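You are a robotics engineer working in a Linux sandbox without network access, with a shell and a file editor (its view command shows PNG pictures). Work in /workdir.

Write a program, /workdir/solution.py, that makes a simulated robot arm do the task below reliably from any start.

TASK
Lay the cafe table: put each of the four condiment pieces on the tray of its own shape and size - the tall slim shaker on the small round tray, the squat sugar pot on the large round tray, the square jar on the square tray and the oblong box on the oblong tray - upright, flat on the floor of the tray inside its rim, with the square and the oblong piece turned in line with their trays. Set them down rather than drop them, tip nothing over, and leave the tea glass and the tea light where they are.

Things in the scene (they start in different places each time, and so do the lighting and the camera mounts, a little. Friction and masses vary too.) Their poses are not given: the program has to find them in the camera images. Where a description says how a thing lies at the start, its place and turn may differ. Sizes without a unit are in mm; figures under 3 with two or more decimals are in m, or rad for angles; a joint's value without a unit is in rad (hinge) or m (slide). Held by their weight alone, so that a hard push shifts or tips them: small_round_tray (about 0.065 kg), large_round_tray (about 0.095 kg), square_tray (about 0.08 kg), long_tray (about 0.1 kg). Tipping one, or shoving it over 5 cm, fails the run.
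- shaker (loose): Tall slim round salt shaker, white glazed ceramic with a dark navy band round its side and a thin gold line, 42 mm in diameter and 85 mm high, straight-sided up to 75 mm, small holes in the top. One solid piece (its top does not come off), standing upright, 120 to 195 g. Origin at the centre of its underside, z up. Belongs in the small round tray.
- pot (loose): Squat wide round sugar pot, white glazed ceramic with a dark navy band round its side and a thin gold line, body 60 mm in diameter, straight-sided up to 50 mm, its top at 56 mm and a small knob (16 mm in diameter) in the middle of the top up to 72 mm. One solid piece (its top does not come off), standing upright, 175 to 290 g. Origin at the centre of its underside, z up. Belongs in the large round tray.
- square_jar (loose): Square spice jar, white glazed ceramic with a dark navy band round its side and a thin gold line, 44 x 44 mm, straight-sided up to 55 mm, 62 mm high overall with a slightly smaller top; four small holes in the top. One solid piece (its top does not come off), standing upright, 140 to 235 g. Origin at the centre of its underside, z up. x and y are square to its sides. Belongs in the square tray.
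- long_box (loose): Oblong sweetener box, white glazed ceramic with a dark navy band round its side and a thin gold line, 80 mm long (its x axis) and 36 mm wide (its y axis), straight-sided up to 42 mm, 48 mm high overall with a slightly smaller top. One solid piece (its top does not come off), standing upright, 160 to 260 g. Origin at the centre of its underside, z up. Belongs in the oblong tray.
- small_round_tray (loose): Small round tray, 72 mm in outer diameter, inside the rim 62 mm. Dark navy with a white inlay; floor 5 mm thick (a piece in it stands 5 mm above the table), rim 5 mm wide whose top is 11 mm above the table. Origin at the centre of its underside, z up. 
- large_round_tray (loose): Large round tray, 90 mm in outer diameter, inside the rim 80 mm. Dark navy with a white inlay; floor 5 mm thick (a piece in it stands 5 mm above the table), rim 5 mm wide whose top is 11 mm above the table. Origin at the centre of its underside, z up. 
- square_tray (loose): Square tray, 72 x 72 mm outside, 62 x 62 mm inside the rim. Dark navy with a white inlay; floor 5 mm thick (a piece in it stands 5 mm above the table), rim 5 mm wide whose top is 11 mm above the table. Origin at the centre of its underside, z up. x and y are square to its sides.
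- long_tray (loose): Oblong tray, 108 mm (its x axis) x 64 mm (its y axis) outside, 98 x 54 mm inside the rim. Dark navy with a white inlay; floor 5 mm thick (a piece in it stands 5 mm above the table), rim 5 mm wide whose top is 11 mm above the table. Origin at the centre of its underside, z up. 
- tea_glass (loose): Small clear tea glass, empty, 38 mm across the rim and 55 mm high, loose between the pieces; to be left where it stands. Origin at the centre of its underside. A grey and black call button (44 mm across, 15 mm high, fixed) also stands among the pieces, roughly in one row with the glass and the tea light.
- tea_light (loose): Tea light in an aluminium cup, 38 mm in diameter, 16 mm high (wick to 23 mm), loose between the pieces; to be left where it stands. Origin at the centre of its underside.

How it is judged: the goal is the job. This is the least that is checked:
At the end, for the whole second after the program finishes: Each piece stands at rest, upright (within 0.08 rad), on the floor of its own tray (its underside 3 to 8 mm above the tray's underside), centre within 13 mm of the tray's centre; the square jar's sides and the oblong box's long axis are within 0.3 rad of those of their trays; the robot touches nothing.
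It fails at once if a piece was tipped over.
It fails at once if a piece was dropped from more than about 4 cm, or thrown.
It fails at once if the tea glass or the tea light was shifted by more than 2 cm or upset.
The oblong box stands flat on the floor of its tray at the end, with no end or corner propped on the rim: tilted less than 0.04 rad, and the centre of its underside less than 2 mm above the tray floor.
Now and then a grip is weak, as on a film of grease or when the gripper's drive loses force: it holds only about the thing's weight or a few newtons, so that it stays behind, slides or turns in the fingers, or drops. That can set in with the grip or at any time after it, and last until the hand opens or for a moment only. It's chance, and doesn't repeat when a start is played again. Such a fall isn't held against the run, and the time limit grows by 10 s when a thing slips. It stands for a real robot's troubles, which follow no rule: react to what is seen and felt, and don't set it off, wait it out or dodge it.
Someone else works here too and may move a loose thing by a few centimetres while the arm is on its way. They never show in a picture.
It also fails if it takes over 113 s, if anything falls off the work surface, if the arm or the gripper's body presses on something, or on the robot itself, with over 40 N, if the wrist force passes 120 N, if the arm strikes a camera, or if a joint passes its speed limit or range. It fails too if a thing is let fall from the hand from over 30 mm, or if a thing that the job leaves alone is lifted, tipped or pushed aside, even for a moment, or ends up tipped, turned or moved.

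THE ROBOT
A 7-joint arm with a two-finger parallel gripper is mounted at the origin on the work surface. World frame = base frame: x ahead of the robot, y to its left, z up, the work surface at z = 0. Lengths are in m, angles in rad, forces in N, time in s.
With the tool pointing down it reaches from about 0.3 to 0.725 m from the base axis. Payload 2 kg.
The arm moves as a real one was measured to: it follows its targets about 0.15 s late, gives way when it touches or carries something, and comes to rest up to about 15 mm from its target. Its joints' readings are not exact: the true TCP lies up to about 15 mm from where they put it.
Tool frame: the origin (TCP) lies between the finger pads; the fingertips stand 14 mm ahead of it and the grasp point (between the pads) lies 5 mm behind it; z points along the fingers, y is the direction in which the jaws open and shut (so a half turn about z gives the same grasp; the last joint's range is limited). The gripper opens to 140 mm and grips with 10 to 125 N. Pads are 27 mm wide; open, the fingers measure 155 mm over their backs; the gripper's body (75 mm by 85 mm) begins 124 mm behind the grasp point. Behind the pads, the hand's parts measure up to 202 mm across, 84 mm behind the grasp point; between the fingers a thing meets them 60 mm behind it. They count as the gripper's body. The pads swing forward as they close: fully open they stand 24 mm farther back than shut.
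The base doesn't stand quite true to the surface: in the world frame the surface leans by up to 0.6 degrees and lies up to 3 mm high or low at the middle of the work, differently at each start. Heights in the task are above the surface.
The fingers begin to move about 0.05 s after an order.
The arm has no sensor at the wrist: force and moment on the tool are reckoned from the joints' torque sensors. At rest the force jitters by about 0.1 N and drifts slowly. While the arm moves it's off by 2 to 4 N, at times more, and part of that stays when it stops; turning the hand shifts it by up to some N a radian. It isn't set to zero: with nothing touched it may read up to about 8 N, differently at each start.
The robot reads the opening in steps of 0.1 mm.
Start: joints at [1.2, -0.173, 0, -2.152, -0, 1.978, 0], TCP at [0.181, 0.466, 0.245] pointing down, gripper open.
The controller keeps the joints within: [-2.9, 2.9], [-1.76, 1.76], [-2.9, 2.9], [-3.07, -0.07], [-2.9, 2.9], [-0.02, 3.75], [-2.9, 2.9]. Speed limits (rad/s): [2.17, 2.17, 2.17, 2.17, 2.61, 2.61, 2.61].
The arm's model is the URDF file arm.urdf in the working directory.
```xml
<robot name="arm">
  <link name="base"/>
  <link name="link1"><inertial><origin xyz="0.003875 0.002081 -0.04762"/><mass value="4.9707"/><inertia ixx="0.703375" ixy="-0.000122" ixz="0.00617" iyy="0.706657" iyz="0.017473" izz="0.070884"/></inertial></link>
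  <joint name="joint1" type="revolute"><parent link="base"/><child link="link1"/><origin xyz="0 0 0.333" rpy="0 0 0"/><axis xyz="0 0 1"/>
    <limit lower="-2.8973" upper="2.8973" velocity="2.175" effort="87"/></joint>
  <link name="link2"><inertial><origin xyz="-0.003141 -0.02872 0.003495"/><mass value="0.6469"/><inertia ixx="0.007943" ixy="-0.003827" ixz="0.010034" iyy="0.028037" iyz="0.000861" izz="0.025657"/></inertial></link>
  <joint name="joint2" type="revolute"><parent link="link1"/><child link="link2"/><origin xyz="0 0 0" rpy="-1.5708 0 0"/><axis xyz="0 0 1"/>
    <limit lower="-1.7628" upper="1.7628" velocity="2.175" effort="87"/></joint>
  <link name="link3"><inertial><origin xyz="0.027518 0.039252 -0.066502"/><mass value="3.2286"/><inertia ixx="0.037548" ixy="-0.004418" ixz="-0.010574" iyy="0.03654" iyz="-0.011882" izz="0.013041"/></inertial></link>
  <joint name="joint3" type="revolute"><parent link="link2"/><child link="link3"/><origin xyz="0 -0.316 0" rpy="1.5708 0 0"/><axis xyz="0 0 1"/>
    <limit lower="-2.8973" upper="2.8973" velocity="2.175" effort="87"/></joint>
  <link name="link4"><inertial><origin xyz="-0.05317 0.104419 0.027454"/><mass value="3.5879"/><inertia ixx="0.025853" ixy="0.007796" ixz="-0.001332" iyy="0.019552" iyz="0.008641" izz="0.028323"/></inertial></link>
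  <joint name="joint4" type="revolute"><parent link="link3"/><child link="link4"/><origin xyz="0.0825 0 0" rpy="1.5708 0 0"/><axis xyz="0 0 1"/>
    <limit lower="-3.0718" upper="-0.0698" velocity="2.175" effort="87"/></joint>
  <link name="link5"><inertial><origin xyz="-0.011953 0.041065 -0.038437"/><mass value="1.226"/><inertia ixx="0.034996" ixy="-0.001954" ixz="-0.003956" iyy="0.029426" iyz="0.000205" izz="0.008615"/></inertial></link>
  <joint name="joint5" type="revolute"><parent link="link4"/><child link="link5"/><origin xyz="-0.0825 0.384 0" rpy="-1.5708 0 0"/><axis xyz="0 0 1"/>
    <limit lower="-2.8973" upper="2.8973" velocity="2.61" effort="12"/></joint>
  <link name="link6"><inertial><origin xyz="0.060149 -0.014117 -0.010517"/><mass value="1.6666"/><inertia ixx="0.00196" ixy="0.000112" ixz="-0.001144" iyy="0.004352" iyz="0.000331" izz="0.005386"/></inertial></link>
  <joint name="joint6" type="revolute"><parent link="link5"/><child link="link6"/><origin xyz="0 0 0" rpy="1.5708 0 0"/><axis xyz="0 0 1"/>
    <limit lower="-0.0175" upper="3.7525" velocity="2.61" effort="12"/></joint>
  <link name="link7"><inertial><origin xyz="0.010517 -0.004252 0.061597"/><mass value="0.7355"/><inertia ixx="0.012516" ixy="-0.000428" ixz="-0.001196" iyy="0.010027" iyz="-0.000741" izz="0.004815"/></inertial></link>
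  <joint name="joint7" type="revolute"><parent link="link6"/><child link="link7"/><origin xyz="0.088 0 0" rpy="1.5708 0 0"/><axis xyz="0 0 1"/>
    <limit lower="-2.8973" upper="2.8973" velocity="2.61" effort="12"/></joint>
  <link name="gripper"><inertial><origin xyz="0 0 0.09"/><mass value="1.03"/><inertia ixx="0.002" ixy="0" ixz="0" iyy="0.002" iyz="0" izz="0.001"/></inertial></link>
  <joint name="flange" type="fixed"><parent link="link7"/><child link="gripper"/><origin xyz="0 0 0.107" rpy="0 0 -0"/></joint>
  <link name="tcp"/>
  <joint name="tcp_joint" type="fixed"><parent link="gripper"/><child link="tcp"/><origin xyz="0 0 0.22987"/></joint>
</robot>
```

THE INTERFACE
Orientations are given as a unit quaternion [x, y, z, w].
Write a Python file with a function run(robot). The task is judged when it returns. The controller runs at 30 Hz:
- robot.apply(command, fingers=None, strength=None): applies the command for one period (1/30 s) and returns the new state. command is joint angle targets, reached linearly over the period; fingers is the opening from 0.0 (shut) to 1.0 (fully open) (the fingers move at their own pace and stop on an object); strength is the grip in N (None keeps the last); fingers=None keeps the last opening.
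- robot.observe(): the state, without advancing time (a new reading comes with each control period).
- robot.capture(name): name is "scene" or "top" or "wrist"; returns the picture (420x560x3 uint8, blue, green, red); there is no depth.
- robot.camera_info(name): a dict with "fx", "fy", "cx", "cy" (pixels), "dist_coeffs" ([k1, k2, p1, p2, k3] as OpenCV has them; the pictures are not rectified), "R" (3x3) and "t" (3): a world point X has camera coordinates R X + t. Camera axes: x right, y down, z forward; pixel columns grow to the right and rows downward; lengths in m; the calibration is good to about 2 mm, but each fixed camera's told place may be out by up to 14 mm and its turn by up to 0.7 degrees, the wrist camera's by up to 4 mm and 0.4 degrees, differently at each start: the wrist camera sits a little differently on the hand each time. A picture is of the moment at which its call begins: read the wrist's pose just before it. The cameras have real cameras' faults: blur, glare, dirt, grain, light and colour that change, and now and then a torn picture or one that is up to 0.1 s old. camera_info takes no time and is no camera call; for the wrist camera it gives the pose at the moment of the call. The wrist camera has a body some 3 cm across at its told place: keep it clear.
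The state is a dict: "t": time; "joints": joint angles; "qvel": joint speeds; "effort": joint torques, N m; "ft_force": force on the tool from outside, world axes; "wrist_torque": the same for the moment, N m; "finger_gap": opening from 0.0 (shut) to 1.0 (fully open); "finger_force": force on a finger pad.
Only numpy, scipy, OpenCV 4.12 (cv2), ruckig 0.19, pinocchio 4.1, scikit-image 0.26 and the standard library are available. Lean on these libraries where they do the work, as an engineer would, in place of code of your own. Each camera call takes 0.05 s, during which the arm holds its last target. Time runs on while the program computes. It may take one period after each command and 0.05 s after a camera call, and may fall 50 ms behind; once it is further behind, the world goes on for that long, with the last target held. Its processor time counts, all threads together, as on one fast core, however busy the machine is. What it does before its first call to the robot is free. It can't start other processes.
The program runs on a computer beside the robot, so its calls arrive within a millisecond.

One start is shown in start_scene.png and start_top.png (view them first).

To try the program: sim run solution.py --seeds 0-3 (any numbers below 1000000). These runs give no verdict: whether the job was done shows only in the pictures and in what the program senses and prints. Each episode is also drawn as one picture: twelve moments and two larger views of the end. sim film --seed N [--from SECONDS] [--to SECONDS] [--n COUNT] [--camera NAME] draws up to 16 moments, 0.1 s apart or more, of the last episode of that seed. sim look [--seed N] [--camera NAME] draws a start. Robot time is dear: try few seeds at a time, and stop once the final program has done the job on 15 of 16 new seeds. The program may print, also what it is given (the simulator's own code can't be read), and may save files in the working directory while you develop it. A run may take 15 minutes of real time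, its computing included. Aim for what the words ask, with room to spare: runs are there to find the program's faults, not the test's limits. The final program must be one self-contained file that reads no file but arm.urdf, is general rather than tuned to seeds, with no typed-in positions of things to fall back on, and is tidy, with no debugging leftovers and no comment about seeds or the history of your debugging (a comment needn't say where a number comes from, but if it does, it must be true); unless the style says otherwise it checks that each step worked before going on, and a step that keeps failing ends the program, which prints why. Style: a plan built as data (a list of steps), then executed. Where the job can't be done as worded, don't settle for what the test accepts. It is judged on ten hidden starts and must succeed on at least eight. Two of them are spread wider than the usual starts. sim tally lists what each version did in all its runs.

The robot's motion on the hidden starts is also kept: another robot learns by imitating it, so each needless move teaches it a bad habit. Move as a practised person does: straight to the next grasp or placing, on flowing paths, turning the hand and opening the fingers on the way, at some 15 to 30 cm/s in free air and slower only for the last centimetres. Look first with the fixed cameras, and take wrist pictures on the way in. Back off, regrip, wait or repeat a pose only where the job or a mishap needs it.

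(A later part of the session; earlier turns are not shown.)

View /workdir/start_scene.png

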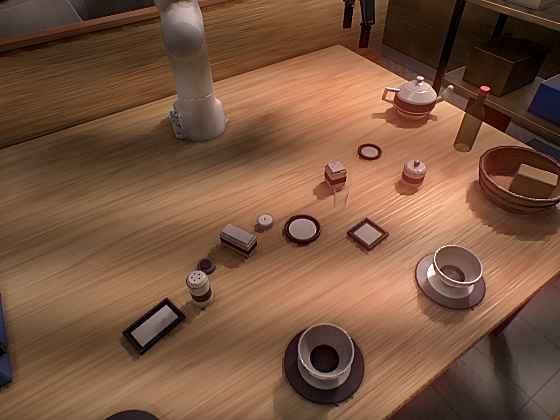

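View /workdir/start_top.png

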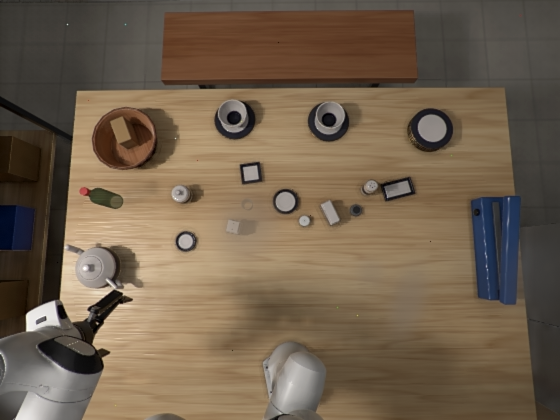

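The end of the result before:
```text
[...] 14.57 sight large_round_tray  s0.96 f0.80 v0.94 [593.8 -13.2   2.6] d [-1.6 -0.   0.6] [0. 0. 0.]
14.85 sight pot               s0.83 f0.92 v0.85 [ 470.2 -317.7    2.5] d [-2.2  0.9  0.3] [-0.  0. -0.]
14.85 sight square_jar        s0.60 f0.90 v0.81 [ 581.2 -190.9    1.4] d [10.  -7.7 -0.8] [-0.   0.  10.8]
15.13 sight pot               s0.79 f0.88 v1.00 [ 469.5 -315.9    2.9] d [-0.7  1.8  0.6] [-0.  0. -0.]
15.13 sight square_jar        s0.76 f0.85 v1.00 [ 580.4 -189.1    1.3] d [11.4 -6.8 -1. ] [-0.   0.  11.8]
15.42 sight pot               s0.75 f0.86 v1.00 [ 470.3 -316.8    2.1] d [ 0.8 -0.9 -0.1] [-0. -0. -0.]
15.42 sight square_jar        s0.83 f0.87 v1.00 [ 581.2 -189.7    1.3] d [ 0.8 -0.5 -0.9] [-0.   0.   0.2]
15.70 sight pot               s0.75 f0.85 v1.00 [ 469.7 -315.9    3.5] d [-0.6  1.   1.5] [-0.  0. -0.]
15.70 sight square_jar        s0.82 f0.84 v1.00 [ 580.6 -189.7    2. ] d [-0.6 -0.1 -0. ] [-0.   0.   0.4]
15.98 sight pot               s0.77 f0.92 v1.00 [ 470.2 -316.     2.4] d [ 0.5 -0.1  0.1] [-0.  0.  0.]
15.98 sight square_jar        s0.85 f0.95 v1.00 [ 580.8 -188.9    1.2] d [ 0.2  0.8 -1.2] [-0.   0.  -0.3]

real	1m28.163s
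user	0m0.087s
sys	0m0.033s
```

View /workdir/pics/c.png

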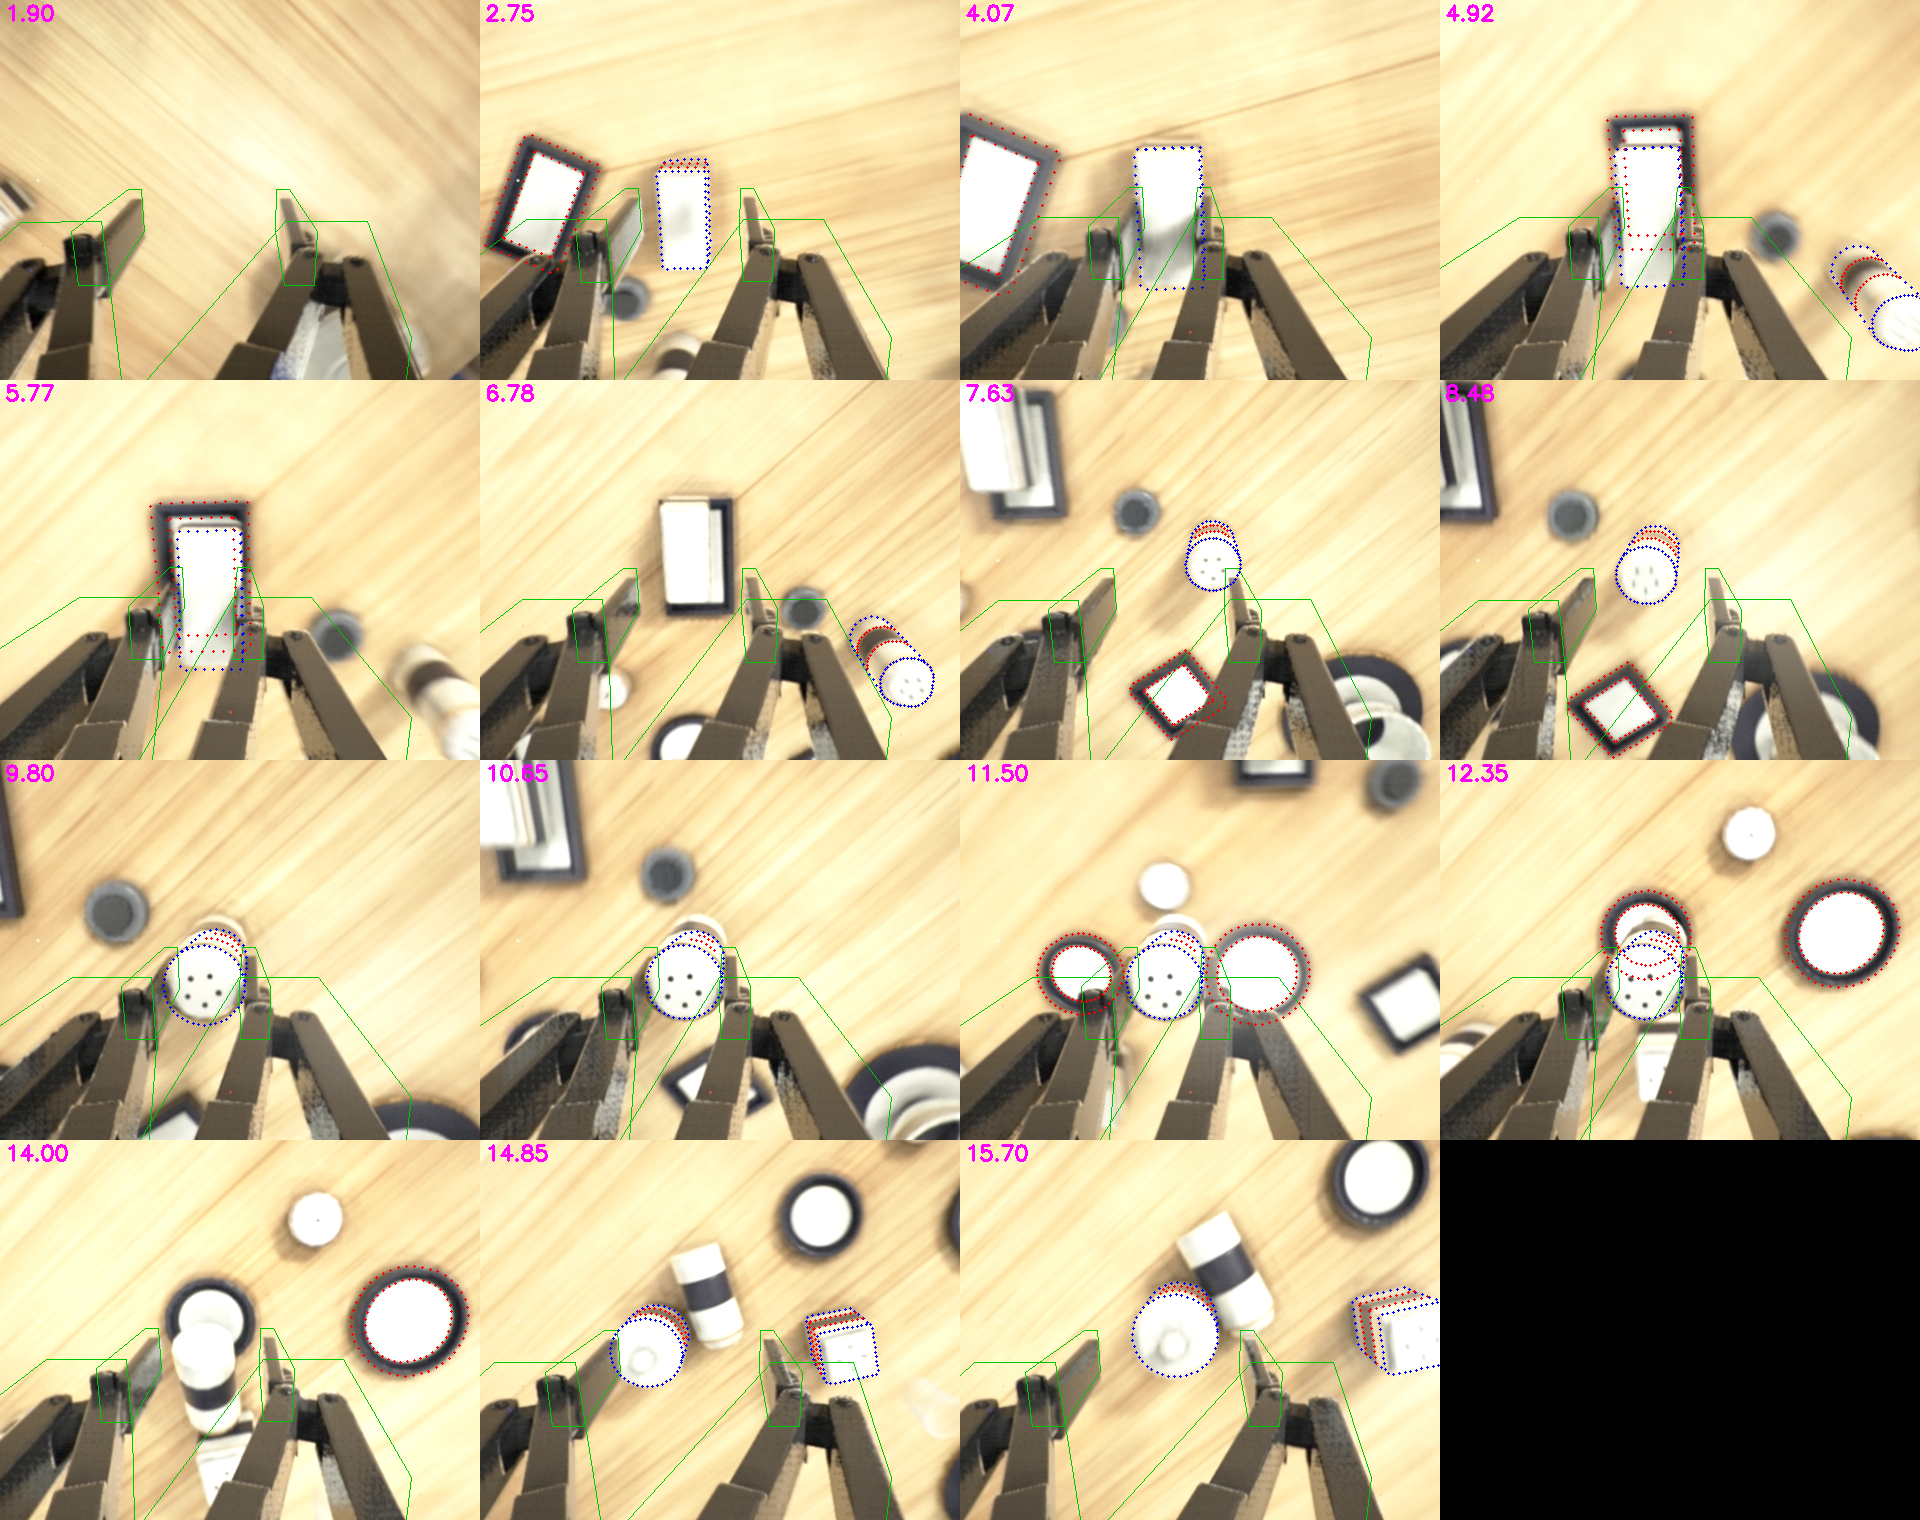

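```bash
cd /workdir; python3 dev/an.py 0 traj 1.5 14 | cut -c1-150
```

```text
 1.53 [198.4 454.3 227.2] err [-9.3  5.7 10.7] rot [-0.2  0.1  3.8] yaw 1.09 F [-3.2  2.9  0.6] gap 118.1 ff 0.0
 1.60 [210.9 445.8 217.9] err [-9.8  6.7  9.9] rot [-0.2  0.2  4.8] yaw 1.02 F [-0.3  4.3 -1.5] gap 111.4 ff 0.0
 1.67 [225.3 435.9 208.8] err [-8.3  5.5  5.8] rot [-0.3  0.3  5. ] yaw 0.93 F [-0.4  4.1 -3.1] gap 104.8 ff 0.0
 1.73 [240.2 425.7 201.3] err [-5.8  2.9  0.7] rot [-0.3  0.4  4.8] yaw 0.85 F [ 3.7  1.1 -4.2] gap 98.1 ff 0.0
 1.80 [255.1 415.6 197.2] err [-5.1  1.5 -4. ] rot [-0.3  0.4  4.7] yaw 0.76 F [ 3.9 -1.3 -4.4] gap 91.4 ff 0.0
 1.87 [270.  405.5 195.9] err [-7.4  3.3 -6.1] rot [-0.3  0.4  5. ] yaw 0.68 F [ 2.6  0.6 -5.6] gap 84.8 ff 0.0
 1.98 [296.  387.7 194.4] err [-12.9  12.9   0.1] rot [ 0.3 -0.   5.5] yaw 0.53 F [ 2.8  2.  -3. ] gap 74.2 ff 0.0
 2.05 [310.9 377.6 190.3] err [-14.2  16.5   7.4] rot [ 0.5 -0.3  6. ] yaw 0.45 F [3.8 1.4 0.1] gap 66.7 ff 0.0
 2.12 [325.7 367.4 183. ] err [-16.   14.2  12.5] rot [ 0.3 -0.1  6.3] yaw 0.37 F [1.4 2.3 0.3] gap 62.1 ff 0.0
 2.18 [346.2 353.5 170.3] err [-21.9   9.6  15.5] rot [-0.2  0.4  7.7] yaw 0.25 F [ 3.6 -0.4  1.1] gap 62.0 ff 0.0
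 2.30 [366.6 339.5 157.5] err [-13.4  -4.2   0.4] rot [-0.5  0.7  4.9] yaw 0.13 F [ 6.1 -3.  -3.4] gap 62.0 ff 0.0
 2.37 [381.5 329.4 148.2] err [-14.5  -1.   -3.4] rot [-0.4  0.6  5.7] yaw 0.05 F [ 4.7 -5.3 -5.8] gap 62.0 ff 0.0
 2.43 [396.4 319.3 138.8] err [-16.3   9.5  -0.5] rot [-0.   0.1  6.2] yaw -0.03 F [ 3.3 -2.4 -3.7] gap 62.0 ff 0.0
 2.55 [422.4 301.7 122.8] err [-13.4  24.3  17.2] rot [ 0.8 -1.1  4.9] yaw -0.16 F [ 4.2  0.5 -0.5] gap 62.0 ff 0.0
 2.62 [437.3 292.5 115.1] err [-10.8  21.1  23.4] rot [ 0.9 -1.3  3.2] yaw -0.21 F [ 6.  -0.1  2. ] gap 62.0 ff 0.0
 2.68 [451.8 283.2 108.1] err [-12.   11.6  21.1] rot [ 0.5 -0.8  1.6] yaw -0.23 F [ 4.4 -3.9  0.3] gap 62.0 ff 0.0
 2.75 [468.3 270.7  98.6] err [-16.3   5.4  14.6] rot [ 0.1 -0.2 -0.2] yaw -0.24 F [ 4.9 -6.7 -0.9] gap 62.0 ff 0.0
 2.87 [478.3 261.1  89.7] err [-4.8  0.2 -2.8] rot [-0.   0.  -0.5] yaw -0.23 F [ 5.9 -7.3 -4. ] gap 62.0 ff 0.0
 2.93 [481.3 258.   83.4] err [ 0.6  5.5 -3.4] rot [ 0.1 -0.1 -0.1] yaw -0.23 F [ 7.7 -5.1 -5.2] gap 62.0 ff 0.0
 3.00 [481.2 257.3  76.7] err [ 5.  13.1  4.2] rot [ 0.3 -0.4  0.5] yaw -0.23 F [ 7.1 -3.2 -3.9] gap 62.0 ff 0.0
 3.12 [478.6 257.   61.1] err [-1.2 14.7 15.3] rot [0.1 0.2 1.1] yaw -0.23 F [ 6.9 -1.3  1.2] gap 62.0 ff 0.0
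 3.18 [477.7 256.4  52.1] err [-12.8   7.2  11.2] rot [-0.5  1.3  1.6] yaw -0.24 F [ 3.9 -3.6 -0.5] gap 62.0 ff 0.0
 3.25 [477.6 256.3  45.3] err [-18.8   0.2   3.5] rot [-0.7  1.6  1.7] yaw -0.25 F [ 2.7 -4.6 -1.9] gap 62.0 ff 0.0
 3.32 [477.6 256.3  41.8] err [-15.2  -3.3  -5. ] rot [-0.4  0.9  0.8] yaw -0.26 F [ 1.6 -5.6 -4.5] gap 62.0 ff 0.0
 3.38 [477.6 256.3  40. ] err [-6.3 -2.  -8.2] rot [ 0.   0.1 -0.2] yaw -0.26 F [ 4.8 -6.1 -4.5] gap 60.1 ff 0.0
 3.45 [477.6 256.3  39.5] err [ 1.9  2.4 -5.5] rot [ 0.3 -0.5 -0.3] yaw -0.26 F [ 3.9 -4.6 -3.1] gap 54.3 ff 0.0
 3.52 [477.6 256.3  39.5] err [ 6.9  7.3 -0.4] rot [ 0.6 -0.9 -0.1] yaw -0.26 F [ 5.6 -2.  -1.8] gap 48.3 ff 0.0
 3.58 [477.6 256.3  39.5] err [5.9 9.2 2. ] rot [ 0.6 -0.8  0.1] yaw -0.26 F [ 5.1 -2.7 -1.4] gap 42.3 ff 0.0
 3.65 [477.6 256.3  39.5] err [1.9 8.  0.7] rot [ 0.4 -0.4  0.2] yaw -0.26 F [ 5.9 -2.8 -1. ] gap 36.3 ff 0.4
 3.72 [477.6 256.3  39.5] err [0.4 7.  0.3] rot [ 0.3 -0.3  0.2] yaw -0.26 F [ 4.  -1.9 16.1] gap 34.2 ff 47.1
 3.78 [477.6 256.3  39.5] err [0.1 6.  0.4] rot [ 0.3 -0.3  0.1] yaw -0.26 F [ 5.1 -2.7  3.1] gap 34.2 ff 45.6
 3.90 [477.6 256.3  40.4] err [ 0.5  5.  -0.5] rot [ 0.3 -0.3 -0. ] yaw -0.26 F [ 4.1 -2.6  3.9] gap 34.2 ff 45.7
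 3.97 [477.6 256.3  44.2] err [ 0.7  4.8 -4.2] rot [ 0.3 -0.3 -0. ] yaw -0.26 F [ 4.7 -2.7 -1.2] gap 34.2 ff 45.2
 4.03 [477.6 256.3  51.8] err [  0.2   3.6 -11. ] rot [ 0.2 -0.2 -0.1] yaw -0.26 F [ 5.4 -2.3 -6.7] gap 34.2 ff 44.7
 4.15 [477.6 256.1  69.8] err [ -0.7   1.  -13.6] rot [-0.2  0.4 -0.2] yaw -0.27 F [ 3.9 -3.4 -9.3] gap 34.2 ff 44.7
 4.22 [477.  254.3  79.1] err [ 4.   4.6 -3.2] rot [ 0.  -0.   0.4] yaw -0.28 F [ 7.2 -3.9 -5.5] gap 34.2 ff 44.7
 4.28 [475.2 249.2  85.1] err [ 8.7 10.5 10.2] rot [ 0.3 -0.6  2.1] yaw -0.31 F [ 6.5 -1.4 -2.5] gap 34.2 ff 44.8
 4.35 [469.5 236.3  87.1] err [10.5 17.6 18.3] rot [ 0.2 -0.5  5.3] yaw -0.39 F [ 7.2 -1.2  1.1] gap 34.2 ff 44.9
 4.47 [462.3 216.9  85. ] err [-6.7  6.9  1.8] rot [-0.9  2.1  4.6] yaw -0.48 F [ 4.3 -6.  -3. ] gap 34.2 ff 44.8
 4.53 [458.5 200.1  84.1] err [-10.8   6.8 -13.2] rot [-1.1  2.6  4.7] yaw -0.55 F [ 1.8 -4.7 -7.9] gap 34.2 ff 44.8
 4.60 [455.3 183.   85. ] err [ -3.6  10.2 -21.4] rot [-0.7  1.6  4.3] yaw -0.61 F [  1.5  -4.9 -10.6] gap 34.2 ff 44.8
 4.72 [450.  157.7  86.1] err [18.5 11.3 -5.1] rot [ 0.2 -0.8  3. ] yaw -0.71 F [ 6.7 -5.8 -5.6] gap 34.2 ff 44.8
 4.78 [447.9 147.9  85.9] err [24.7  7.6 11.4] rot [ 0.6 -1.9  1.6] yaw -0.74 F [ 8.5 -8.7 -0.6] gap 34.2 ff 44.8
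 4.85 [445.8 141.7  84.3] err [16.9  3.7 20.2] rot [ 0.5 -1.6  0.5] yaw -0.75 F [ 7.8 -9.3  1.3] gap 34.2 ff 44.8
 4.92 [443.  138.8  80.5] err [ 0.7  1.1 17.6] rot [ 0.2 -0.4 -0. ] yaw -0.74 F [ 5.8 -7.9 -0.1] gap 34.2 ff 44.9
 5.03 [440.9 139.7  77.2] err [-23.6  -0.5  -3.8] rot [-0.6  1.6  1.2] yaw -0.74 F [ 2.  -7.  -5.4] gap 34.2 ff 44.8
 5.10 [440.4 140.   75.4] err [-20.5   3.1  -8.7] rot [-0.5  1.2  2.3] yaw -0.76 F [-1.3 -6.6 -8.3] gap 34.2 ff 44.7
 5.17 [439.9 138.7  75.1] err [-7.   9.1 -6.7] rot [-0. -0.  2.] yaw -0.77 F [ 2.7 -6.3 -4.7] gap 34.2 ff 44.7
 5.28 [439.1 136.7  74.1] err [11.6  8.6  3.3] rot [ 0.4 -1.3 -0.2] yaw -0.77 F [ 5.5 -4.3 -3.9] gap 34.2 ff 44.8
 5.35 [438.7 135.9  71. ] err [13.9  1.2  8.2] rot [ 0.4 -1.2 -1.7] yaw -0.76 F [ 7.2 -6.6 -1.4] gap 34.2 ff 44.8
 5.42 [438.3 133.8  66.5] err [ 6.5 -3.5  7.9] rot [ 0.1 -0.3 -1.9] yaw -0.75 F [ 6.4 -9.1 -0.2] gap 34.2 ff 44.8
 5.48 [437.9 131.7  60.9] err [-8.7 -4.9  2.1] rot [-0.4  1.2 -0.6] yaw -0.75 F [ 4.8 -7.9 -5.7] gap 34.2 ff 44.8
 5.60 [438.5 133.   55.9] err [-22.1  -3.7  -6. ] rot [-0.7  2.1  0.4] yaw -0.74 F [ 2.5 -5.6 -3.2] gap 34.2 ff 45.0
 5.67 [440.  135.5  54.5] err [-15.   -1.8  -1.6] rot [-0.3  0.8 -0.1] yaw -0.73 F [ 2.8 -7.9 -6.3] gap 34.2 ff 44.9
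 5.73 [441.4 137.5  54.6] err [-1.9  2.8  4.7] rot [ 0.2 -0.8 -0.4] yaw -0.72 F [ 4.2 -8.6 -3.4] gap 34.2 ff 44.9
 5.85 [441.5 138.   52.9] err [12.8 14.  13.2] rot [ 0.6 -2.   0.7] yaw -0.72 F [ 7.3 -3.4 -1.6] gap 34.2 ff 45.0
 5.92 [439.7 139.   51. ] err [10.7 13.   9.5] rot [ 0.4 -1.3  0.8] yaw -0.72 F [ 8.1 -5.  -0.6] gap 34.2 ff 45.0
 5.98 [437.9 140.2  49.1] err [-0.1  5.6 -0.8] rot [-0.1  0.3  0.6] yaw -0.72 F [ 6.1 -5.6 10.3] gap 34.2 ff 46.6
 6.05 [437.3 140.7  47.6] err [-5.1  0.9 -2.8] rot [-0.3  0.7  0.3] yaw -0.72 F [ 4.8 -5.4  3.5] gap 35.9 ff 9.3
 6.12 [437.3 140.7  47.7] err [-9.7 -1.5 -5.4] rot [-0.4  1.1  0.2] yaw -0.72 F [ 4.1 -6.1 -5. ] gap 41.1 ff 0.0
 6.18 [437.3 140.7  48.3] err [-10.7  -1.8  -6.7] rot [-0.4  1.2  0.2] yaw -0.72 F [ 3.9 -6.1 -3.8] gap 46.3 ff 0.0
 6.30 [437.3 140.7  49.2] err [-3.3  1.1 -2.7] rot [-0.2  0.5  0.2] yaw -0.72 F [ 3.9 -5.4 -2.8] gap 54.7 ff 0.0
 6.37 [437.3 140.7  53.1] err [ 1.2  2.7 -3.2] rot [-0.   0.   0.3] yaw -0.72 F [ 5.6 -5.7 -2.1] gap 56.1 ff 0.0
 6.43 [437.3 140.7  60.9] err [ 2.9  3.2 -8.1] rot [ 0.  -0.2  0.3] yaw -0.72 F [ 5.1 -6.2 -3. ] gap 56.1 ff 0.0
 6.50 [437.3 140.7  77.7] err [  1.8   2.8 -19.3] rot [-0.  -0.1  0.3] yaw -0.72 F [ 2.7 -7.1 -5.3] gap 56.1 ff 0.0
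 6.62 [437.3 140.7  97.7] err [  4.2   3.6 -12.2] rot [ 0.  -0.2  0.3] yaw -0.72 F [ 4.3 -5.2 -2.7] gap 56.1 ff 0.0
 6.68 [437.3 140.7 112.3] err [ 5.3  3.9 -6.3] rot [ 0.1 -0.5  0.3] yaw -0.72 F [ 4.9 -5.2 -3.3] gap 56.1 ff 0.0
 6.75 [438.4 141.1 126.9] err [ 2.5  2.9 -1.7] rot [ 0.2 -0.6  0.3] yaw -0.72 F [ 4.1 -5.8 -0.8] gap 61.3 ff 0.0
 6.87 [447.3 144.5 148.4] err [-10.9  -2.    0.3] rot [ 0.2 -0.6  0.2] yaw -0.72 F [ 1.6 -4.9 -2.4] gap 68.0 ff 0.0
 6.93 [457.3 148.3 155.6] err [-18.9  -5.1   1.5] rot [ 0.2 -0.7  0.2] yaw -0.72 F [ 2.5 -6.4 -0.2] gap 68.0 ff 0.0
 7.00 [470.8 153.4 158.9] err [-25.2  -7.8   1.9] rot [ 0.2 -0.8  0.2] yaw -0.72 F [-0.3 -7.6 -2.6] gap 68.0 ff 0.0
 7.07 [493.2 161.4 159.6] err [-32.5 -10.9   2.6] rot [ 0.3 -1.1  0.2] yaw -0.72 F [ 0.3 -6.7 -1.6] gap 68.0 ff 0.0
 7.18 [516.3 168.2 159.3] err [-17.6  -5.2   0.4] rot [ 0.4 -1.2  0.2] yaw -0.72 F [ 6.3 -5.1 -0.6] gap 68.0 ff 0.0
 7.25 [533.2 173.4 159.3] err [-16.5  -4.6  -4.8] rot [ 0.2 -0.6  0.2] yaw -0.72 F [ 4.8 -7.2 -4.7] gap 68.0 ff 0.0
 7.32 [550.  178.1 159. ] err [-18.4  -5.3  -7.8] rot [-0.1  0.1  0.1] yaw -0.72 F [ 4.3 -7.1 -4.2] gap 68.0 ff 0.0
 7.43 [579.  186.2 153.9] err [-19.1  -8.5   2.8] rot [-0.1 -0.  -0.3] yaw -0.72 F [ 5.1 -7.4 -3.3] gap 68.0 ff 0.0
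 7.50 [593.4 190.5 148.6] err [-17.5 -11.3  13.3] rot [ 0.  -0.5 -0.6] yaw -0.72 F [ 5.5 -5.1  1.2] gap 68.0 ff 0.0
 7.57 [604.5 194.8 142. ] err [-15.8 -14.3  19. ] rot [ 0.1 -0.6 -0.8] yaw -0.72 F [ 4.1 -6.7  2.3] gap 68.0 ff 0.0
 7.63 [613.9 200.5 132.1] err [-15.3 -16.9  18.4] rot [-0.1 -0.2 -0.8] yaw -0.72 F [ 4.9 -7.   1.1] gap 68.0 ff 0.0
 7.75 [617.  203.3 123.8] err [-9.8 -2.9 -4.3] rot [-0.3  1.2  0.3] yaw -0.72 F [ 6.2 -7.4 -3.8] gap 68.0 ff 0.0
 7.82 [617.4 203.1 119.8] err [ -3.6  11.4 -11.6] rot [-0.1  0.8  0.9] yaw -0.72 F [ 4.8 -5.9 -6.8] gap 68.0 ff 0.0
 7.88 [617.6 202.8 118.5] err [  3.   19.  -10.2] rot [ 0.2 -0.1  1. ] yaw -0.72 F [ 3.3 -1.6 -4.2] gap 68.0 ff 0.0
 8.00 [617.8 202.6 118.3] err [10.3  3.2  4.1] rot [ 0.1 -1.1 -0.4] yaw -0.72 F [ 4.6 -4.8 -0.7] gap 68.0 ff 0.0
 8.07 [618.3 201.8 119. ] err [  9.6 -10.1   9.8] rot [-0.  -1.1 -1.3] yaw -0.72 F [ 5.7 -9.5  1. ] gap 68.0 ff 0.0
 8.13 [618.5 201.7 119.3] err [  5.8 -15.9   9.1] rot [-0.2 -0.7 -1.3] yaw -0.72 F [  4.9 -10.4   0.3] gap 68.0 ff 0.0
 8.20 [618.5 201.7 118.9] err [  0.1 -10.8   4.4] rot [-0.1 -0.1 -0.7] yaw -0.72 F [  4.5 -10.1  -0.8] gap 68.0 ff 0.0
 8.32 [617.9 202.3 119.7] err [-8.8  8.1 -5.6] rot [0.  0.8 1.1] yaw -0.72 F [ 3.3 -4.8 -2.2] gap 68.0 ff 0.0
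 8.38 [617.3 203.2 120.5] err [-8.1 11.7 -7. ] rot [0.  0.8 1.3] yaw -0.72 F [ 1.9 -3.4 -4.9] gap 68.0 ff 0.0
 8.45 [617.2 203.3 120.1] err [-1.2  8.2 -0.6] rot [0.1 0.  0.8] yaw -0.72 F [ 3.7 -3.7 -3.3] gap 68.0 ff 0.0
 8.57 [617.4 203.1 119.9] err [ 9.9 -4.7 11.1] rot [ 0.1 -1.2 -0.5] yaw -0.72 F [ 5.5 -7.1  0.6] gap 68.0 ff 0.0
 8.63 [617.8 202.6 120. ] err [ 8.8 -7.2 10.2] rot [ 0.  -1.  -0.7] yaw -0.72 F [ 6.4 -9.2 -0.3] gap 68.0 ff 0.0
 8.70 [617.8 202.5 119.7] err [ 2.4 -4.6  4.9] rot [-0.1 -0.4 -0.3] yaw -0.72 F [ 4.5 -7.6 -0.7] gap 68.0 ff 0.0
 8.77 [617.8 202.5 119.4] err [-5.   1.3 -1.2] rot [-0.1  0.4  0.3] yaw -0.72 F [ 4.2 -6.6 -3.8] gap 68.0 ff 0.0
 8.88 [618.2 202.6 115.6] err [-8.3  6.1 -0.8] rot [-0.1  0.7  0.7] yaw -0.72 F [ 3.9 -5.1 -3. ] gap 68.0 ff 0.0
 8.95 [618.3 202.6 108.6] err [-5.4  3.   7.4] rot [-0.1  0.4  0.4] yaw -0.72 F [ 2.4 -5.2 -0.4] gap 68.0 ff 0.0
 9.02 [618.3 202.6  99.6] err [-2.8 -3.8 13.5] rot [-0.3  0.3 -0.2] yaw -0.72 F [ 2.9 -7.   1. ] gap 68.0 ff 0.0
 9.13 [618.1 202.7  83.3] err [ -4.6 -10.8   5.5] rot [-0.5  0.9 -0.6] yaw -0.72 F [ 4.5 -7.5 -0.3] gap 68.0 ff 0.0
 9.20 [617.6 203.   74.3] err [-6.6 -8.3 -4. ] rot [-0.5  1.2 -0.4] yaw -0.72 F [ 3.9 -9.4 -3.7] gap 68.0 ff 0.0
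 9.27 [617.6 203.   67.5] err [-6.4 -1.  -9.7] rot [-0.3  1.1  0.2] yaw -0.72 F [ 4. -6. -3.] gap 68.0 ff 0.0
 9.33 [617.6 203.   64. ] err [ -4.5   6.4 -10.5] rot [-0.   0.5  0.6] yaw -0.72 F [ 4.4 -4.3 -5.5] gap 68.0 ff 0.0
 9.40 [617.6 203.   62.2] err [-1.3  9.3 -5.2] rot [0.2 0.  0.7] yaw -0.72 F [ 2.9 -4.6 -4.9] gap 63.2 ff 0.0
 9.47 [617.6 203.   60. ] err [4.2 6.7 3.4] rot [ 0.2 -0.6  0.4] yaw -0.72 F [ 5.3 -5.3 -2.2] gap 57.3 ff 0.5
 9.53 [617.6 203.   57. ] err [7.4 0.3 9.7] rot [ 0.1 -0.9 -0.2] yaw -0.72 F [ 5.9 -6.6  0.5] gap 51.3 ff 0.0
 9.60 [617.6 203.   55. ] err [ 5.  -5.6  8. ] rot [-0.1 -0.5 -0.6] yaw -0.72 F [ 5.6 -8.2  0.8] gap 45.3 ff 0.0
 9.67 [617.6 203.   54.7] err [-0.6 -7.2  1. ] rot [-0.3  0.2 -0.6] yaw -0.72 F [  1.6 -15.8  53.6] gap 40.5 ff 39.7
 9.73 [617.6 203.   54.7] err [-1.2 -4.   1.4] rot [-0.1  0.1 -0.3] yaw -0.72 F [  4.8 -12.4  11.1] gap 40.0 ff 46.0
 9.80 [617.6 203.   54.7] err [-2.5  0.3  1.6] rot [-0.   0.1  0. ] yaw -0.72 F [ 5.4 -9.5  2.8] gap 40.0 ff 45.1
 9.92 [617.6 203.   55.6] err [-3.5  3.4  0.7] rot [0.  0.2 0.3] yaw -0.72 F [ 4.9 -8.1  4.4] gap 40.0 ff 45.1
 9.98 [617.6 203.   59.4] err [-3.2  2.9 -3. ] rot [-0.   0.1  0.2] yaw -0.72 F [ 3.8 -6.7  1.3] gap 40.0 ff 44.9
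10.05 [617.6 203.   67.1] err [-1.4  1.7 -9.5] rot [-0.  -0.   0.1] yaw -0.72 F [ 2.  -5.9 -5.9] gap 40.0 ff 44.5
10.17 [617.6 203.   86. ] err [  7.2   0.8 -10.9] rot [ 0.1 -0.6 -0.2] yaw -0.72 F [ 5.3 -7.  -9.1] gap 40.0 ff 44.5
10.23 [617.6 203.   97.8] err [11.2  1.7 -3.2] rot [ 0.2 -1.  -0.2] yaw -0.72 F [ 7.  -6.8 -4.2] gap 40.0 ff 44.5
10.30 [617.5 202.7 108.1] err [9.4 2.1 5.2] rot [ 0.2 -0.9 -0.2] yaw -0.72 F [ 6.7 -5.9 -1.9] gap 40.0 ff 44.5
10.37 [615.9 198.8 116.6] err [ 5.1  5.2 10.7] rot [ 0.1 -0.4 -0.1] yaw -0.72 F [ 3.6 -6.  -0.3] gap 40.0 ff 44.5
10.48 [611.1 188.4 118.6] err [-0.7  6.5  9.4] rot [-0.3  0.7 -0.4] yaw -0.72 F [ 3.5 -2.8 -0. ] gap 40.0 ff 44.6
10.55 [605.4 176.6 118.7] err [-2.6  4.4 -3.1] rot [-0.7  1.9 -0.8] yaw -0.72 F [ 2.7 -3.4 -3.4] gap 40.0 ff 44.5
10.62 [599.3 161.7 119.7] err [  3.3   3.1 -15.9] rot [-0.7  1.8 -0.9] yaw -0.72 F [ 2.9 -5.3 -7.2] gap 40.0 ff 44.5
10.73 [588.7 132.6 121.1] err [ 20.    3.9 -14.7] rot [-0.2  0.1 -0.8] yaw -0.72 F [ 5.2 -5.8 -8.5] gap 40.0 ff 44.5
10.80 [582.6 115.8 121.2] err [24.   6.1 -1.2] rot [-0.1 -0.6 -0.7] yaw -0.72 F [ 7.5 -8.  -4. ] gap 40.0 ff 44.5
10.87 [576.6  99.1 121.2] err [21.4 11.3 10.9] rot [ 0.  -1.1 -0.6] yaw -0.72 F [ 6.  -5.6  0.5] gap 40.0 ff 44.5
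10.93 [568.2  76.1 121.2] err [12.9 21.8 13.6] rot [-0.  -0.6 -0.4] yaw -0.72 F [ 4.4 -4.2 -1.2] gap 40.0 ff 44.6
11.05 [559.9  53.1 121.8] err [-9.3 14.6 -2.2] rot [-0.3  1.6 -0.4] yaw -0.72 F [ 2.  -7.1 -4.3] gap 40.0 ff 44.5
11.12 [553.8  36.4 122.1] err [ -7.   13.  -10.9] rot [-0.3  1.6 -0.5] yaw -0.72 F [ 0.9 -5.4 -9.3] gap 40.0 ff 44.5
11.18 [547.8  19.6 122.1] err [  5.3  11.2 -11.3] rot [-0.1  0.6 -0.5] yaw -0.72 F [ 4.4 -6.1 -7.8] gap 40.0 ff 44.5
11.30 [537.1  -9.7 121.9] err [21.6  9.2  0.7] rot [-0.1 -0.9 -0.5] yaw -0.72 F [ 6.3 -6.1 -3.3] gap 40.0 ff 44.5
11.37 [530.8 -26.4 121.4] err [22.7 11.5  7.1] rot [-0.1 -1.3 -0.4] yaw -0.72 F [ 6.9 -8.8 -0.1] gap 40.1 ff 39.4
11.43 [524.6 -43.1 121.4] err [15.4 17.4  6.6] rot [-0.1 -0.8 -0.2] yaw -0.72 F [ 6.8 -4.7 -2. ] gap 40.2 ff 36.1
11.50 [516.  -66.1 121.4] err [ 5.5 28.3  0.2] rot [-0.   0.3 -0.1] yaw -0.72 F [ 3.3 -3.7 -3.5] gap 40.4 ff 35.8
11.62 [507.1 -88.5 120.9] err [-6.1 18.7 -7.2] rot [ 0.2  1.4 -0.2] yaw -0.72 F [ 2.1 -6.8 -5.1] gap 40.4 ff 35.8
11.68 [ 500.5 -102.3  120.8] err [ 0.5 12.  -5.4] rot [ 0.1  0.8 -0.4] yaw -0.72 F [ 4.4 -6.4 -5.1] gap 40.4 ff 35.8
11.75 [ 494.  -112.7  120. ] err [ 9.8  4.3 -0.1] rot [-0.1 -0.2 -0.4] yaw -0.72 F [ 5.1 -9.1 -3.8] gap 40.4 ff 35.8
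11.87 [ 485.5 -122.1  112.8] err [11.9  0.   9.8] rot [-0.1 -0.5 -0.1] yaw -0.72 F [ 6.4 -9.  -2.9] gap 40.4 ff 35.8
11.93 [ 483.9 -123.2  106.4] err [ 3.4  4.4 10.6] rot [0.  0.3 0.2] yaw -0.72 F [ 5.9 -8.  -0.9] gap 40.4 ff 35.8
12.00 [ 483.2 -122.9  100.5] err [-5.7 11.   5.4] rot [0.2 1.1 0.7] yaw -0.72 F [ 4.3 -6.5 -2.5] gap 40.4 ff 35.8
12.07 [ 483.1 -122.8   96.8] err [-12.5  15.7  -5.3] rot [0.3 1.6 1.1] yaw -0.72 F [ 3.2 -3.9 -5.8] gap 40.4 ff 35.8
12.18 [ 483.4 -122.4   96.5] err [ -8.1  10.6 -17. ] rot [0.2 0.8 0.7] yaw -0.72 F [ 3.2 -5.  -8.1] gap 40.4 ff 35.8
12.25 [ 483.5 -122.4   95.5] err [ -0.    3.9 -11.3] rot [-0.  -0.1  0.1] yaw -0.72 F [ 1.8 -5.7 -6.8] gap 40.4 ff 35.7
12.32 [ 483.5 -122.4   93.6] err [ 9.8 -1.1 -0. ] rot [-0.3 -1.2 -0.1] yaw -0.72 F [ 6.4 -7.3 -1.8] gap 40.4 ff 35.8
12.43 [ 483.4 -122.6   90.4] err [8.  1.7 5.6] rot [-0.2 -0.8  0.1] yaw -0.72 F [ 6.8 -6.5 -1.4] gap 40.4 ff 35.8
12.50 [ 483.3 -123.7   88.5] err [-0.7  7.   0.3] rot [0.  0.1 0.3] yaw -0.72 F [ 7.6 -5.3 -2.6] gap 40.4 ff 35.8
12.57 [ 483.2 -124.4   86.6] err [-9.9  9.8 -5.3] rot [0.3 1.2 0.3] yaw -0.72 F [ 3.5 -4.4 -5.2] gap 40.4 ff 35.7
12.63 [ 483.2 -124.4   84.8] err [-13.2   8.   -7.1] rot [0.3 1.5 0.1] yaw -0.72 F [ 2.3 -4.8 -5.9] gap 40.4 ff 35.7
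12.70 [ 483.2 -124.4   82.9] err [-8.6  3.5 -3.9] rot [ 0.2  0.8 -0.1] yaw -0.72 F [ 3.3 -5.9 -5.4] gap 40.4 ff 35.7
12.77 [ 483.2 -124.4   81. ] err [-2.  -0.1  1.6] rot [-0.  -0.1 -0.2] yaw -0.72 F [ 5.4 -5.7 -3.5] gap 40.4 ff 35.8
12.83 [ 483.2 -124.4   78.5] err [ 1.  -0.7  5.9] rot [-0.1 -0.4 -0.1] yaw -0.72 F [ 6.7 -6.5 -2.1] gap 40.4 ff 35.8
12.95 [ 482.8 -123.8   75.9] err [-3.   1.6  2.2] rot [0.1 0.4 0.1] yaw -0.72 F [ 5.2 -7.7 -3. ] gap 40.4 ff 35.8
13.02 [ 482.4 -123.3   74. ] err [-6.   2.8 -1.8] rot [0.2 1.  0.2] yaw -0.72 F [ 5.1 -7.3 -4.3] gap 40.4 ff 35.8
13.08 [ 482.4 -123.3   72.2] err [-6.4  3.9 -4.4] rot [0.3 1.  0.3] yaw -0.72 F [ 4.5 -5.7 -3.6] gap 40.4 ff 35.8
13.15 [ 482.4 -123.3   70.3] err [-3.4  4.1 -4. ] rot [0.2 0.6 0.4] yaw -0.72 F [ 4.7 -5.7 -4.8] gap 40.4 ff 35.7
13.22 [ 482.4 -123.3   68.4] err [-0.2  3.4 -1.4] rot [0.  0.1 0.4] yaw -0.72 F [ 4.3 -6.9 -4.2] gap 40.4 ff 35.8
13.28 [ 482.4 -123.3   66.6] err [1.3 2.9 1.2] rot [-0.  -0.1  0.4] yaw -0.72 F [ 3.7 -7.8 -4.4] gap 40.4 ff 35.8
13.35 [ 482.4 -123.3   64.7] err [1.  2.6 2.9] rot [-0.  -0.1  0.4] yaw -0.72 F [ 2.9 -7.3 -3.8] gap 40.4 ff 35.8
13.42 [ 482.4 -123.3   62.8] err [-0.4  2.4  3.5] rot [0.  0.1 0.3] yaw -0.72 F [ 2.6 -6.1 -3.2] gap 40.4 ff 35.8
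13.48 [ 482.4 -123.3   61. ] err [-2.4  2.4  3. ] rot [0.1 0.4 0.2] yaw -0.72 F [ 2.2 -6.2  0.7] gap 40.4 ff 36.5
13.55 [ 482.4 -123.3   59.4] err [-1.7  1.8  3.2] rot [0.  0.2 0.2] yaw -0.72 F [ 3.1 -5.5 -1.4] gap 42.0 ff 0.0
13.62 [ 482.4 -123.3   59.9] err [-0.9  1.5  1. ] rot [0.  0.1 0.2] yaw -0.72 F [ 3.7 -6.6 -1.7] gap 47.3 ff 0.0
13.68 [ 482.4 -123.3   62. ] err [-0.5  1.4 -2.8] rot [0.  0.1 0.2] yaw -0.72 F [ 3.8 -7.3 -2.8] gap 52.6 ff 0.0
13.80 [ 482.4 -123.3   67.2] err [ 3.6  0.4 -3.8] rot [-0.1 -0.4  0.2] yaw -0.72 F [ 4.6 -6.2 -3. ] gap 60.9 ff 0.0
13.87 [ 482.4 -123.3   73.8] err [ 7.1 -0.5 -3.8] rot [-0.2 -0.8  0.2] yaw -0.72 F [ 2.9 -5.1 -2.5] gap 62.0 ff 0.0
13.93 [ 482.4 -123.3   84.3] err [ 9.1 -1.  -5.5] rot [-0.2 -0.9  0.2] yaw -0.72 F [ 3.  -7.2 -4.5] gap 62.0 ff 0.0
14.00 [ 482.4 -123.3  102.5] err [  9.5  -1.2 -11.8] rot [-0.2 -0.8  0.2] yaw -0.72 F [ 6.1 -5.5 -3.8] gap 62.0 ff 0.0
```

```bash
cd /workdir; cp data/run_0.pkl data/ring.pkl; cat > dev/ident2.py <<'E'
import pickle,sys; sys.path.insert(0,'dev'); from kin import *
from scipy.interpolate import CubicHermiteSpline
np.set_printoptions(precision=3,suppress=True,linewidth=190)
def load():
    l1=pickle.load(open('data/p1_0.pkl','rb'))[0]; l2=pickle.load(open('data/ring.pkl','rb'))[0]
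    out=[]
    for L in ([(q,s) for _,q,s in l1],[(c,s) for c,f,s,r in l2]):
        t=np.array([s['t'] for _,s in L]); c=np.array([x for x,_ in L])
        tc=np.c_[t-1/30+1e-6,t].ravel(); cc=np.stack([np.vstack([c[:1],c[:-1]]),c],1).reshape(-1,7)
        out.append((t,np.array([s['joints'] for _,s in L]),np.array([s['qvel'] for _,s in L]),tc,cc,np.array([s['finger_force'] for _,s in L])))
    return out
if __name__=='__main__':
  for dl in (0,.01,.02,.03,.04,.06):
    A=[];b=[]
    for t,q,v,tc,cc,ff in load():
        sp=CubicHermiteSpline(t,q,v)
        for i in range(1,len(t)-1):
            if ff[i]>1 or t[i+1]-t[i-1]>.13 or t[i]>15.9 and len(t)<500: continue
            ts=np.linspace(t[i-1],t[i+1],9); w=np.r_[.5,np.ones(7),.5]/8
            a=(v[i+1]-v[i-1])/(t[i+1]-t[i-1]); vm=(q[i+1]-q[i-1])/(t[i+1]-t[i-1])
            e=w@(np.stack([np.interp(ts-dl,tc,cc[:,j]) for j in range(7)],1)-sp(ts))
            tau=pin.rnea(M,D,q[i],vm,a)-pin.computeGeneralizedGravity(M,D,q[i]).copy() if 0 else pin.rnea(M,D,q[i],vm,a).copy()-pin.rnea(M,D,q[i],0*a,0*a)
            J=pin.computeFrameJacobian(M,D,q[i],M.getFrameId('gripper'),pin.LOCAL_WORLD_ALIGNED)
            Jl=J[:3].T@J[:3];Ja=J[3:].T@J[3:]
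            for j in range(7):
                if min(abs(v[i-1:i+2,j]))<.02 or v[i-1,j]*v[i+1,j]<0: continue
                E=np.eye(7)[j]
                A.append(np.r_[E*e[j],-E*vm[j],-E*np.sign(vm[j]),-a[j],(Jl@e)[j],(Ja@e)[j],-(Jl@vm)[j],-(Ja@vm)[j]]); b.append(tau[j])
    A=np.array(A);b=np.array(b)
    x0=np.r_[40,30,50,25,35,25,10, 4,6,5,5,3,2,1, np.ones(7)*.5, .1,400,15,37,2]
    print('nominal resid',np.std(A[:,:14]@x0[:14]+A[:,21:]@x0[21:]-b))
    f=np.r_[14:22]; o=np.setdiff1d(np.arange(26),f)
    for kx in (400,750):
        x=x0.copy();x[22]=kx; x[f]=np.linalg.lstsq(A[:,f],b-A[:,o]@x[o],rcond=None)[0]; print(dl,kx,np.std(A@x-b).round(3),x[f])
    f=np.r_[7:26]; o=np.r_[0:7];x=x0.copy(); x[f]=np.linalg.lstsq(A[:,f],b-A[:,o]@x[o],rcond=None)[0]; print(dl,'free',np.std(A@x-b).round(3),x[f])
E
python3 dev/ident2.py
```

```text
nominal resid 1.7682873160888943
0 400 1.283 [ 2.127  0.825  0.003  0.726 -0.     1.351  0.966  0.255]
0 750 2.525 [ 5.887  2.344  3.624  2.711 -0.     0.799  0.982  0.704]
0 free 0.923 [ 10.171   5.839 -16.637   7.456   0.      2.662   2.211   0.958   0.929   1.763   0.324  -0.      0.784   0.121   0.062 286.636   2.088  17.56    0.109]
nominal resid 1.5304462918770547
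0.01 400 1.116 [ 1.702  0.727 -0.205  0.581 -0.     1.342  0.886  0.195]
0.01 750 2.168 [ 5.205  2.207  3.234  2.488 -0.     0.82   0.902  0.618]
0.01 free 0.842 [  9.758   5.833 -14.71    7.284   0.      2.61    2.091   0.947   0.959   1.726   0.356  -0.      0.798   0.156   0.071 327.347   4.045  19.669   0.47 ]
nominal resid 1.3304958735509842
0.02 400 0.986 [ 1.271  0.624 -0.424  0.428 -0.     1.332  0.805  0.133]
0.02 750 1.822 [ 4.515  2.06   2.825  2.252 -0.     0.838  0.82   0.53 ]
0.02 free 0.762 [  9.259   5.839 -12.224   7.097   0.      2.544   1.968   0.939   0.99    1.639   0.39    0.      0.814   0.192   0.075 371.788   6.053  21.671   0.804]
nominal resid 1.1876093549499858
0.03 400 0.904 [ 0.837  0.515 -0.655  0.268 -0.     1.318  0.724  0.071]
0.03 750 1.493 [ 3.818  1.906  2.398  2.003 -0.     0.854  0.737  0.44 ]
0.03 free 0.684 [  8.667   5.865  -9.202   6.897  -0.      2.463   1.842   0.936   1.022   1.499   0.426   0.      0.833   0.227   0.074 420.094   8.073  23.519   1.104]
nominal resid 1.1245405124424506
0.04 400 0.883 [ 0.397  0.401 -0.896  0.1   -0.     1.303  0.641  0.008]
0.04 750 1.188 [ 3.112  1.743  1.954  1.741 -0.     0.868  0.653  0.348]
0.04 free 0.619 [  7.96    5.902  -5.619   6.68   -0.      2.362   1.72    0.939   1.051   1.298   0.462   0.      0.851   0.259   0.065 471.084   9.946  25.074   1.339]
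nominal resid 1.273201148053928
0.06 400 1.014 [-0.497  0.153 -1.409 -0.259 -0.     1.266  0.472 -0.122]
0.06 750 0.746 [ 1.677  1.386  1.02   1.181 -0.     0.891  0.482  0.159]
0.06 free 0.574 [  6.232   5.985   2.686   6.191   0.      2.092   1.502   0.957   1.086   0.723   0.519  -0.      0.878   0.298   0.012 570.32   12.691  26.317   1.539]
```

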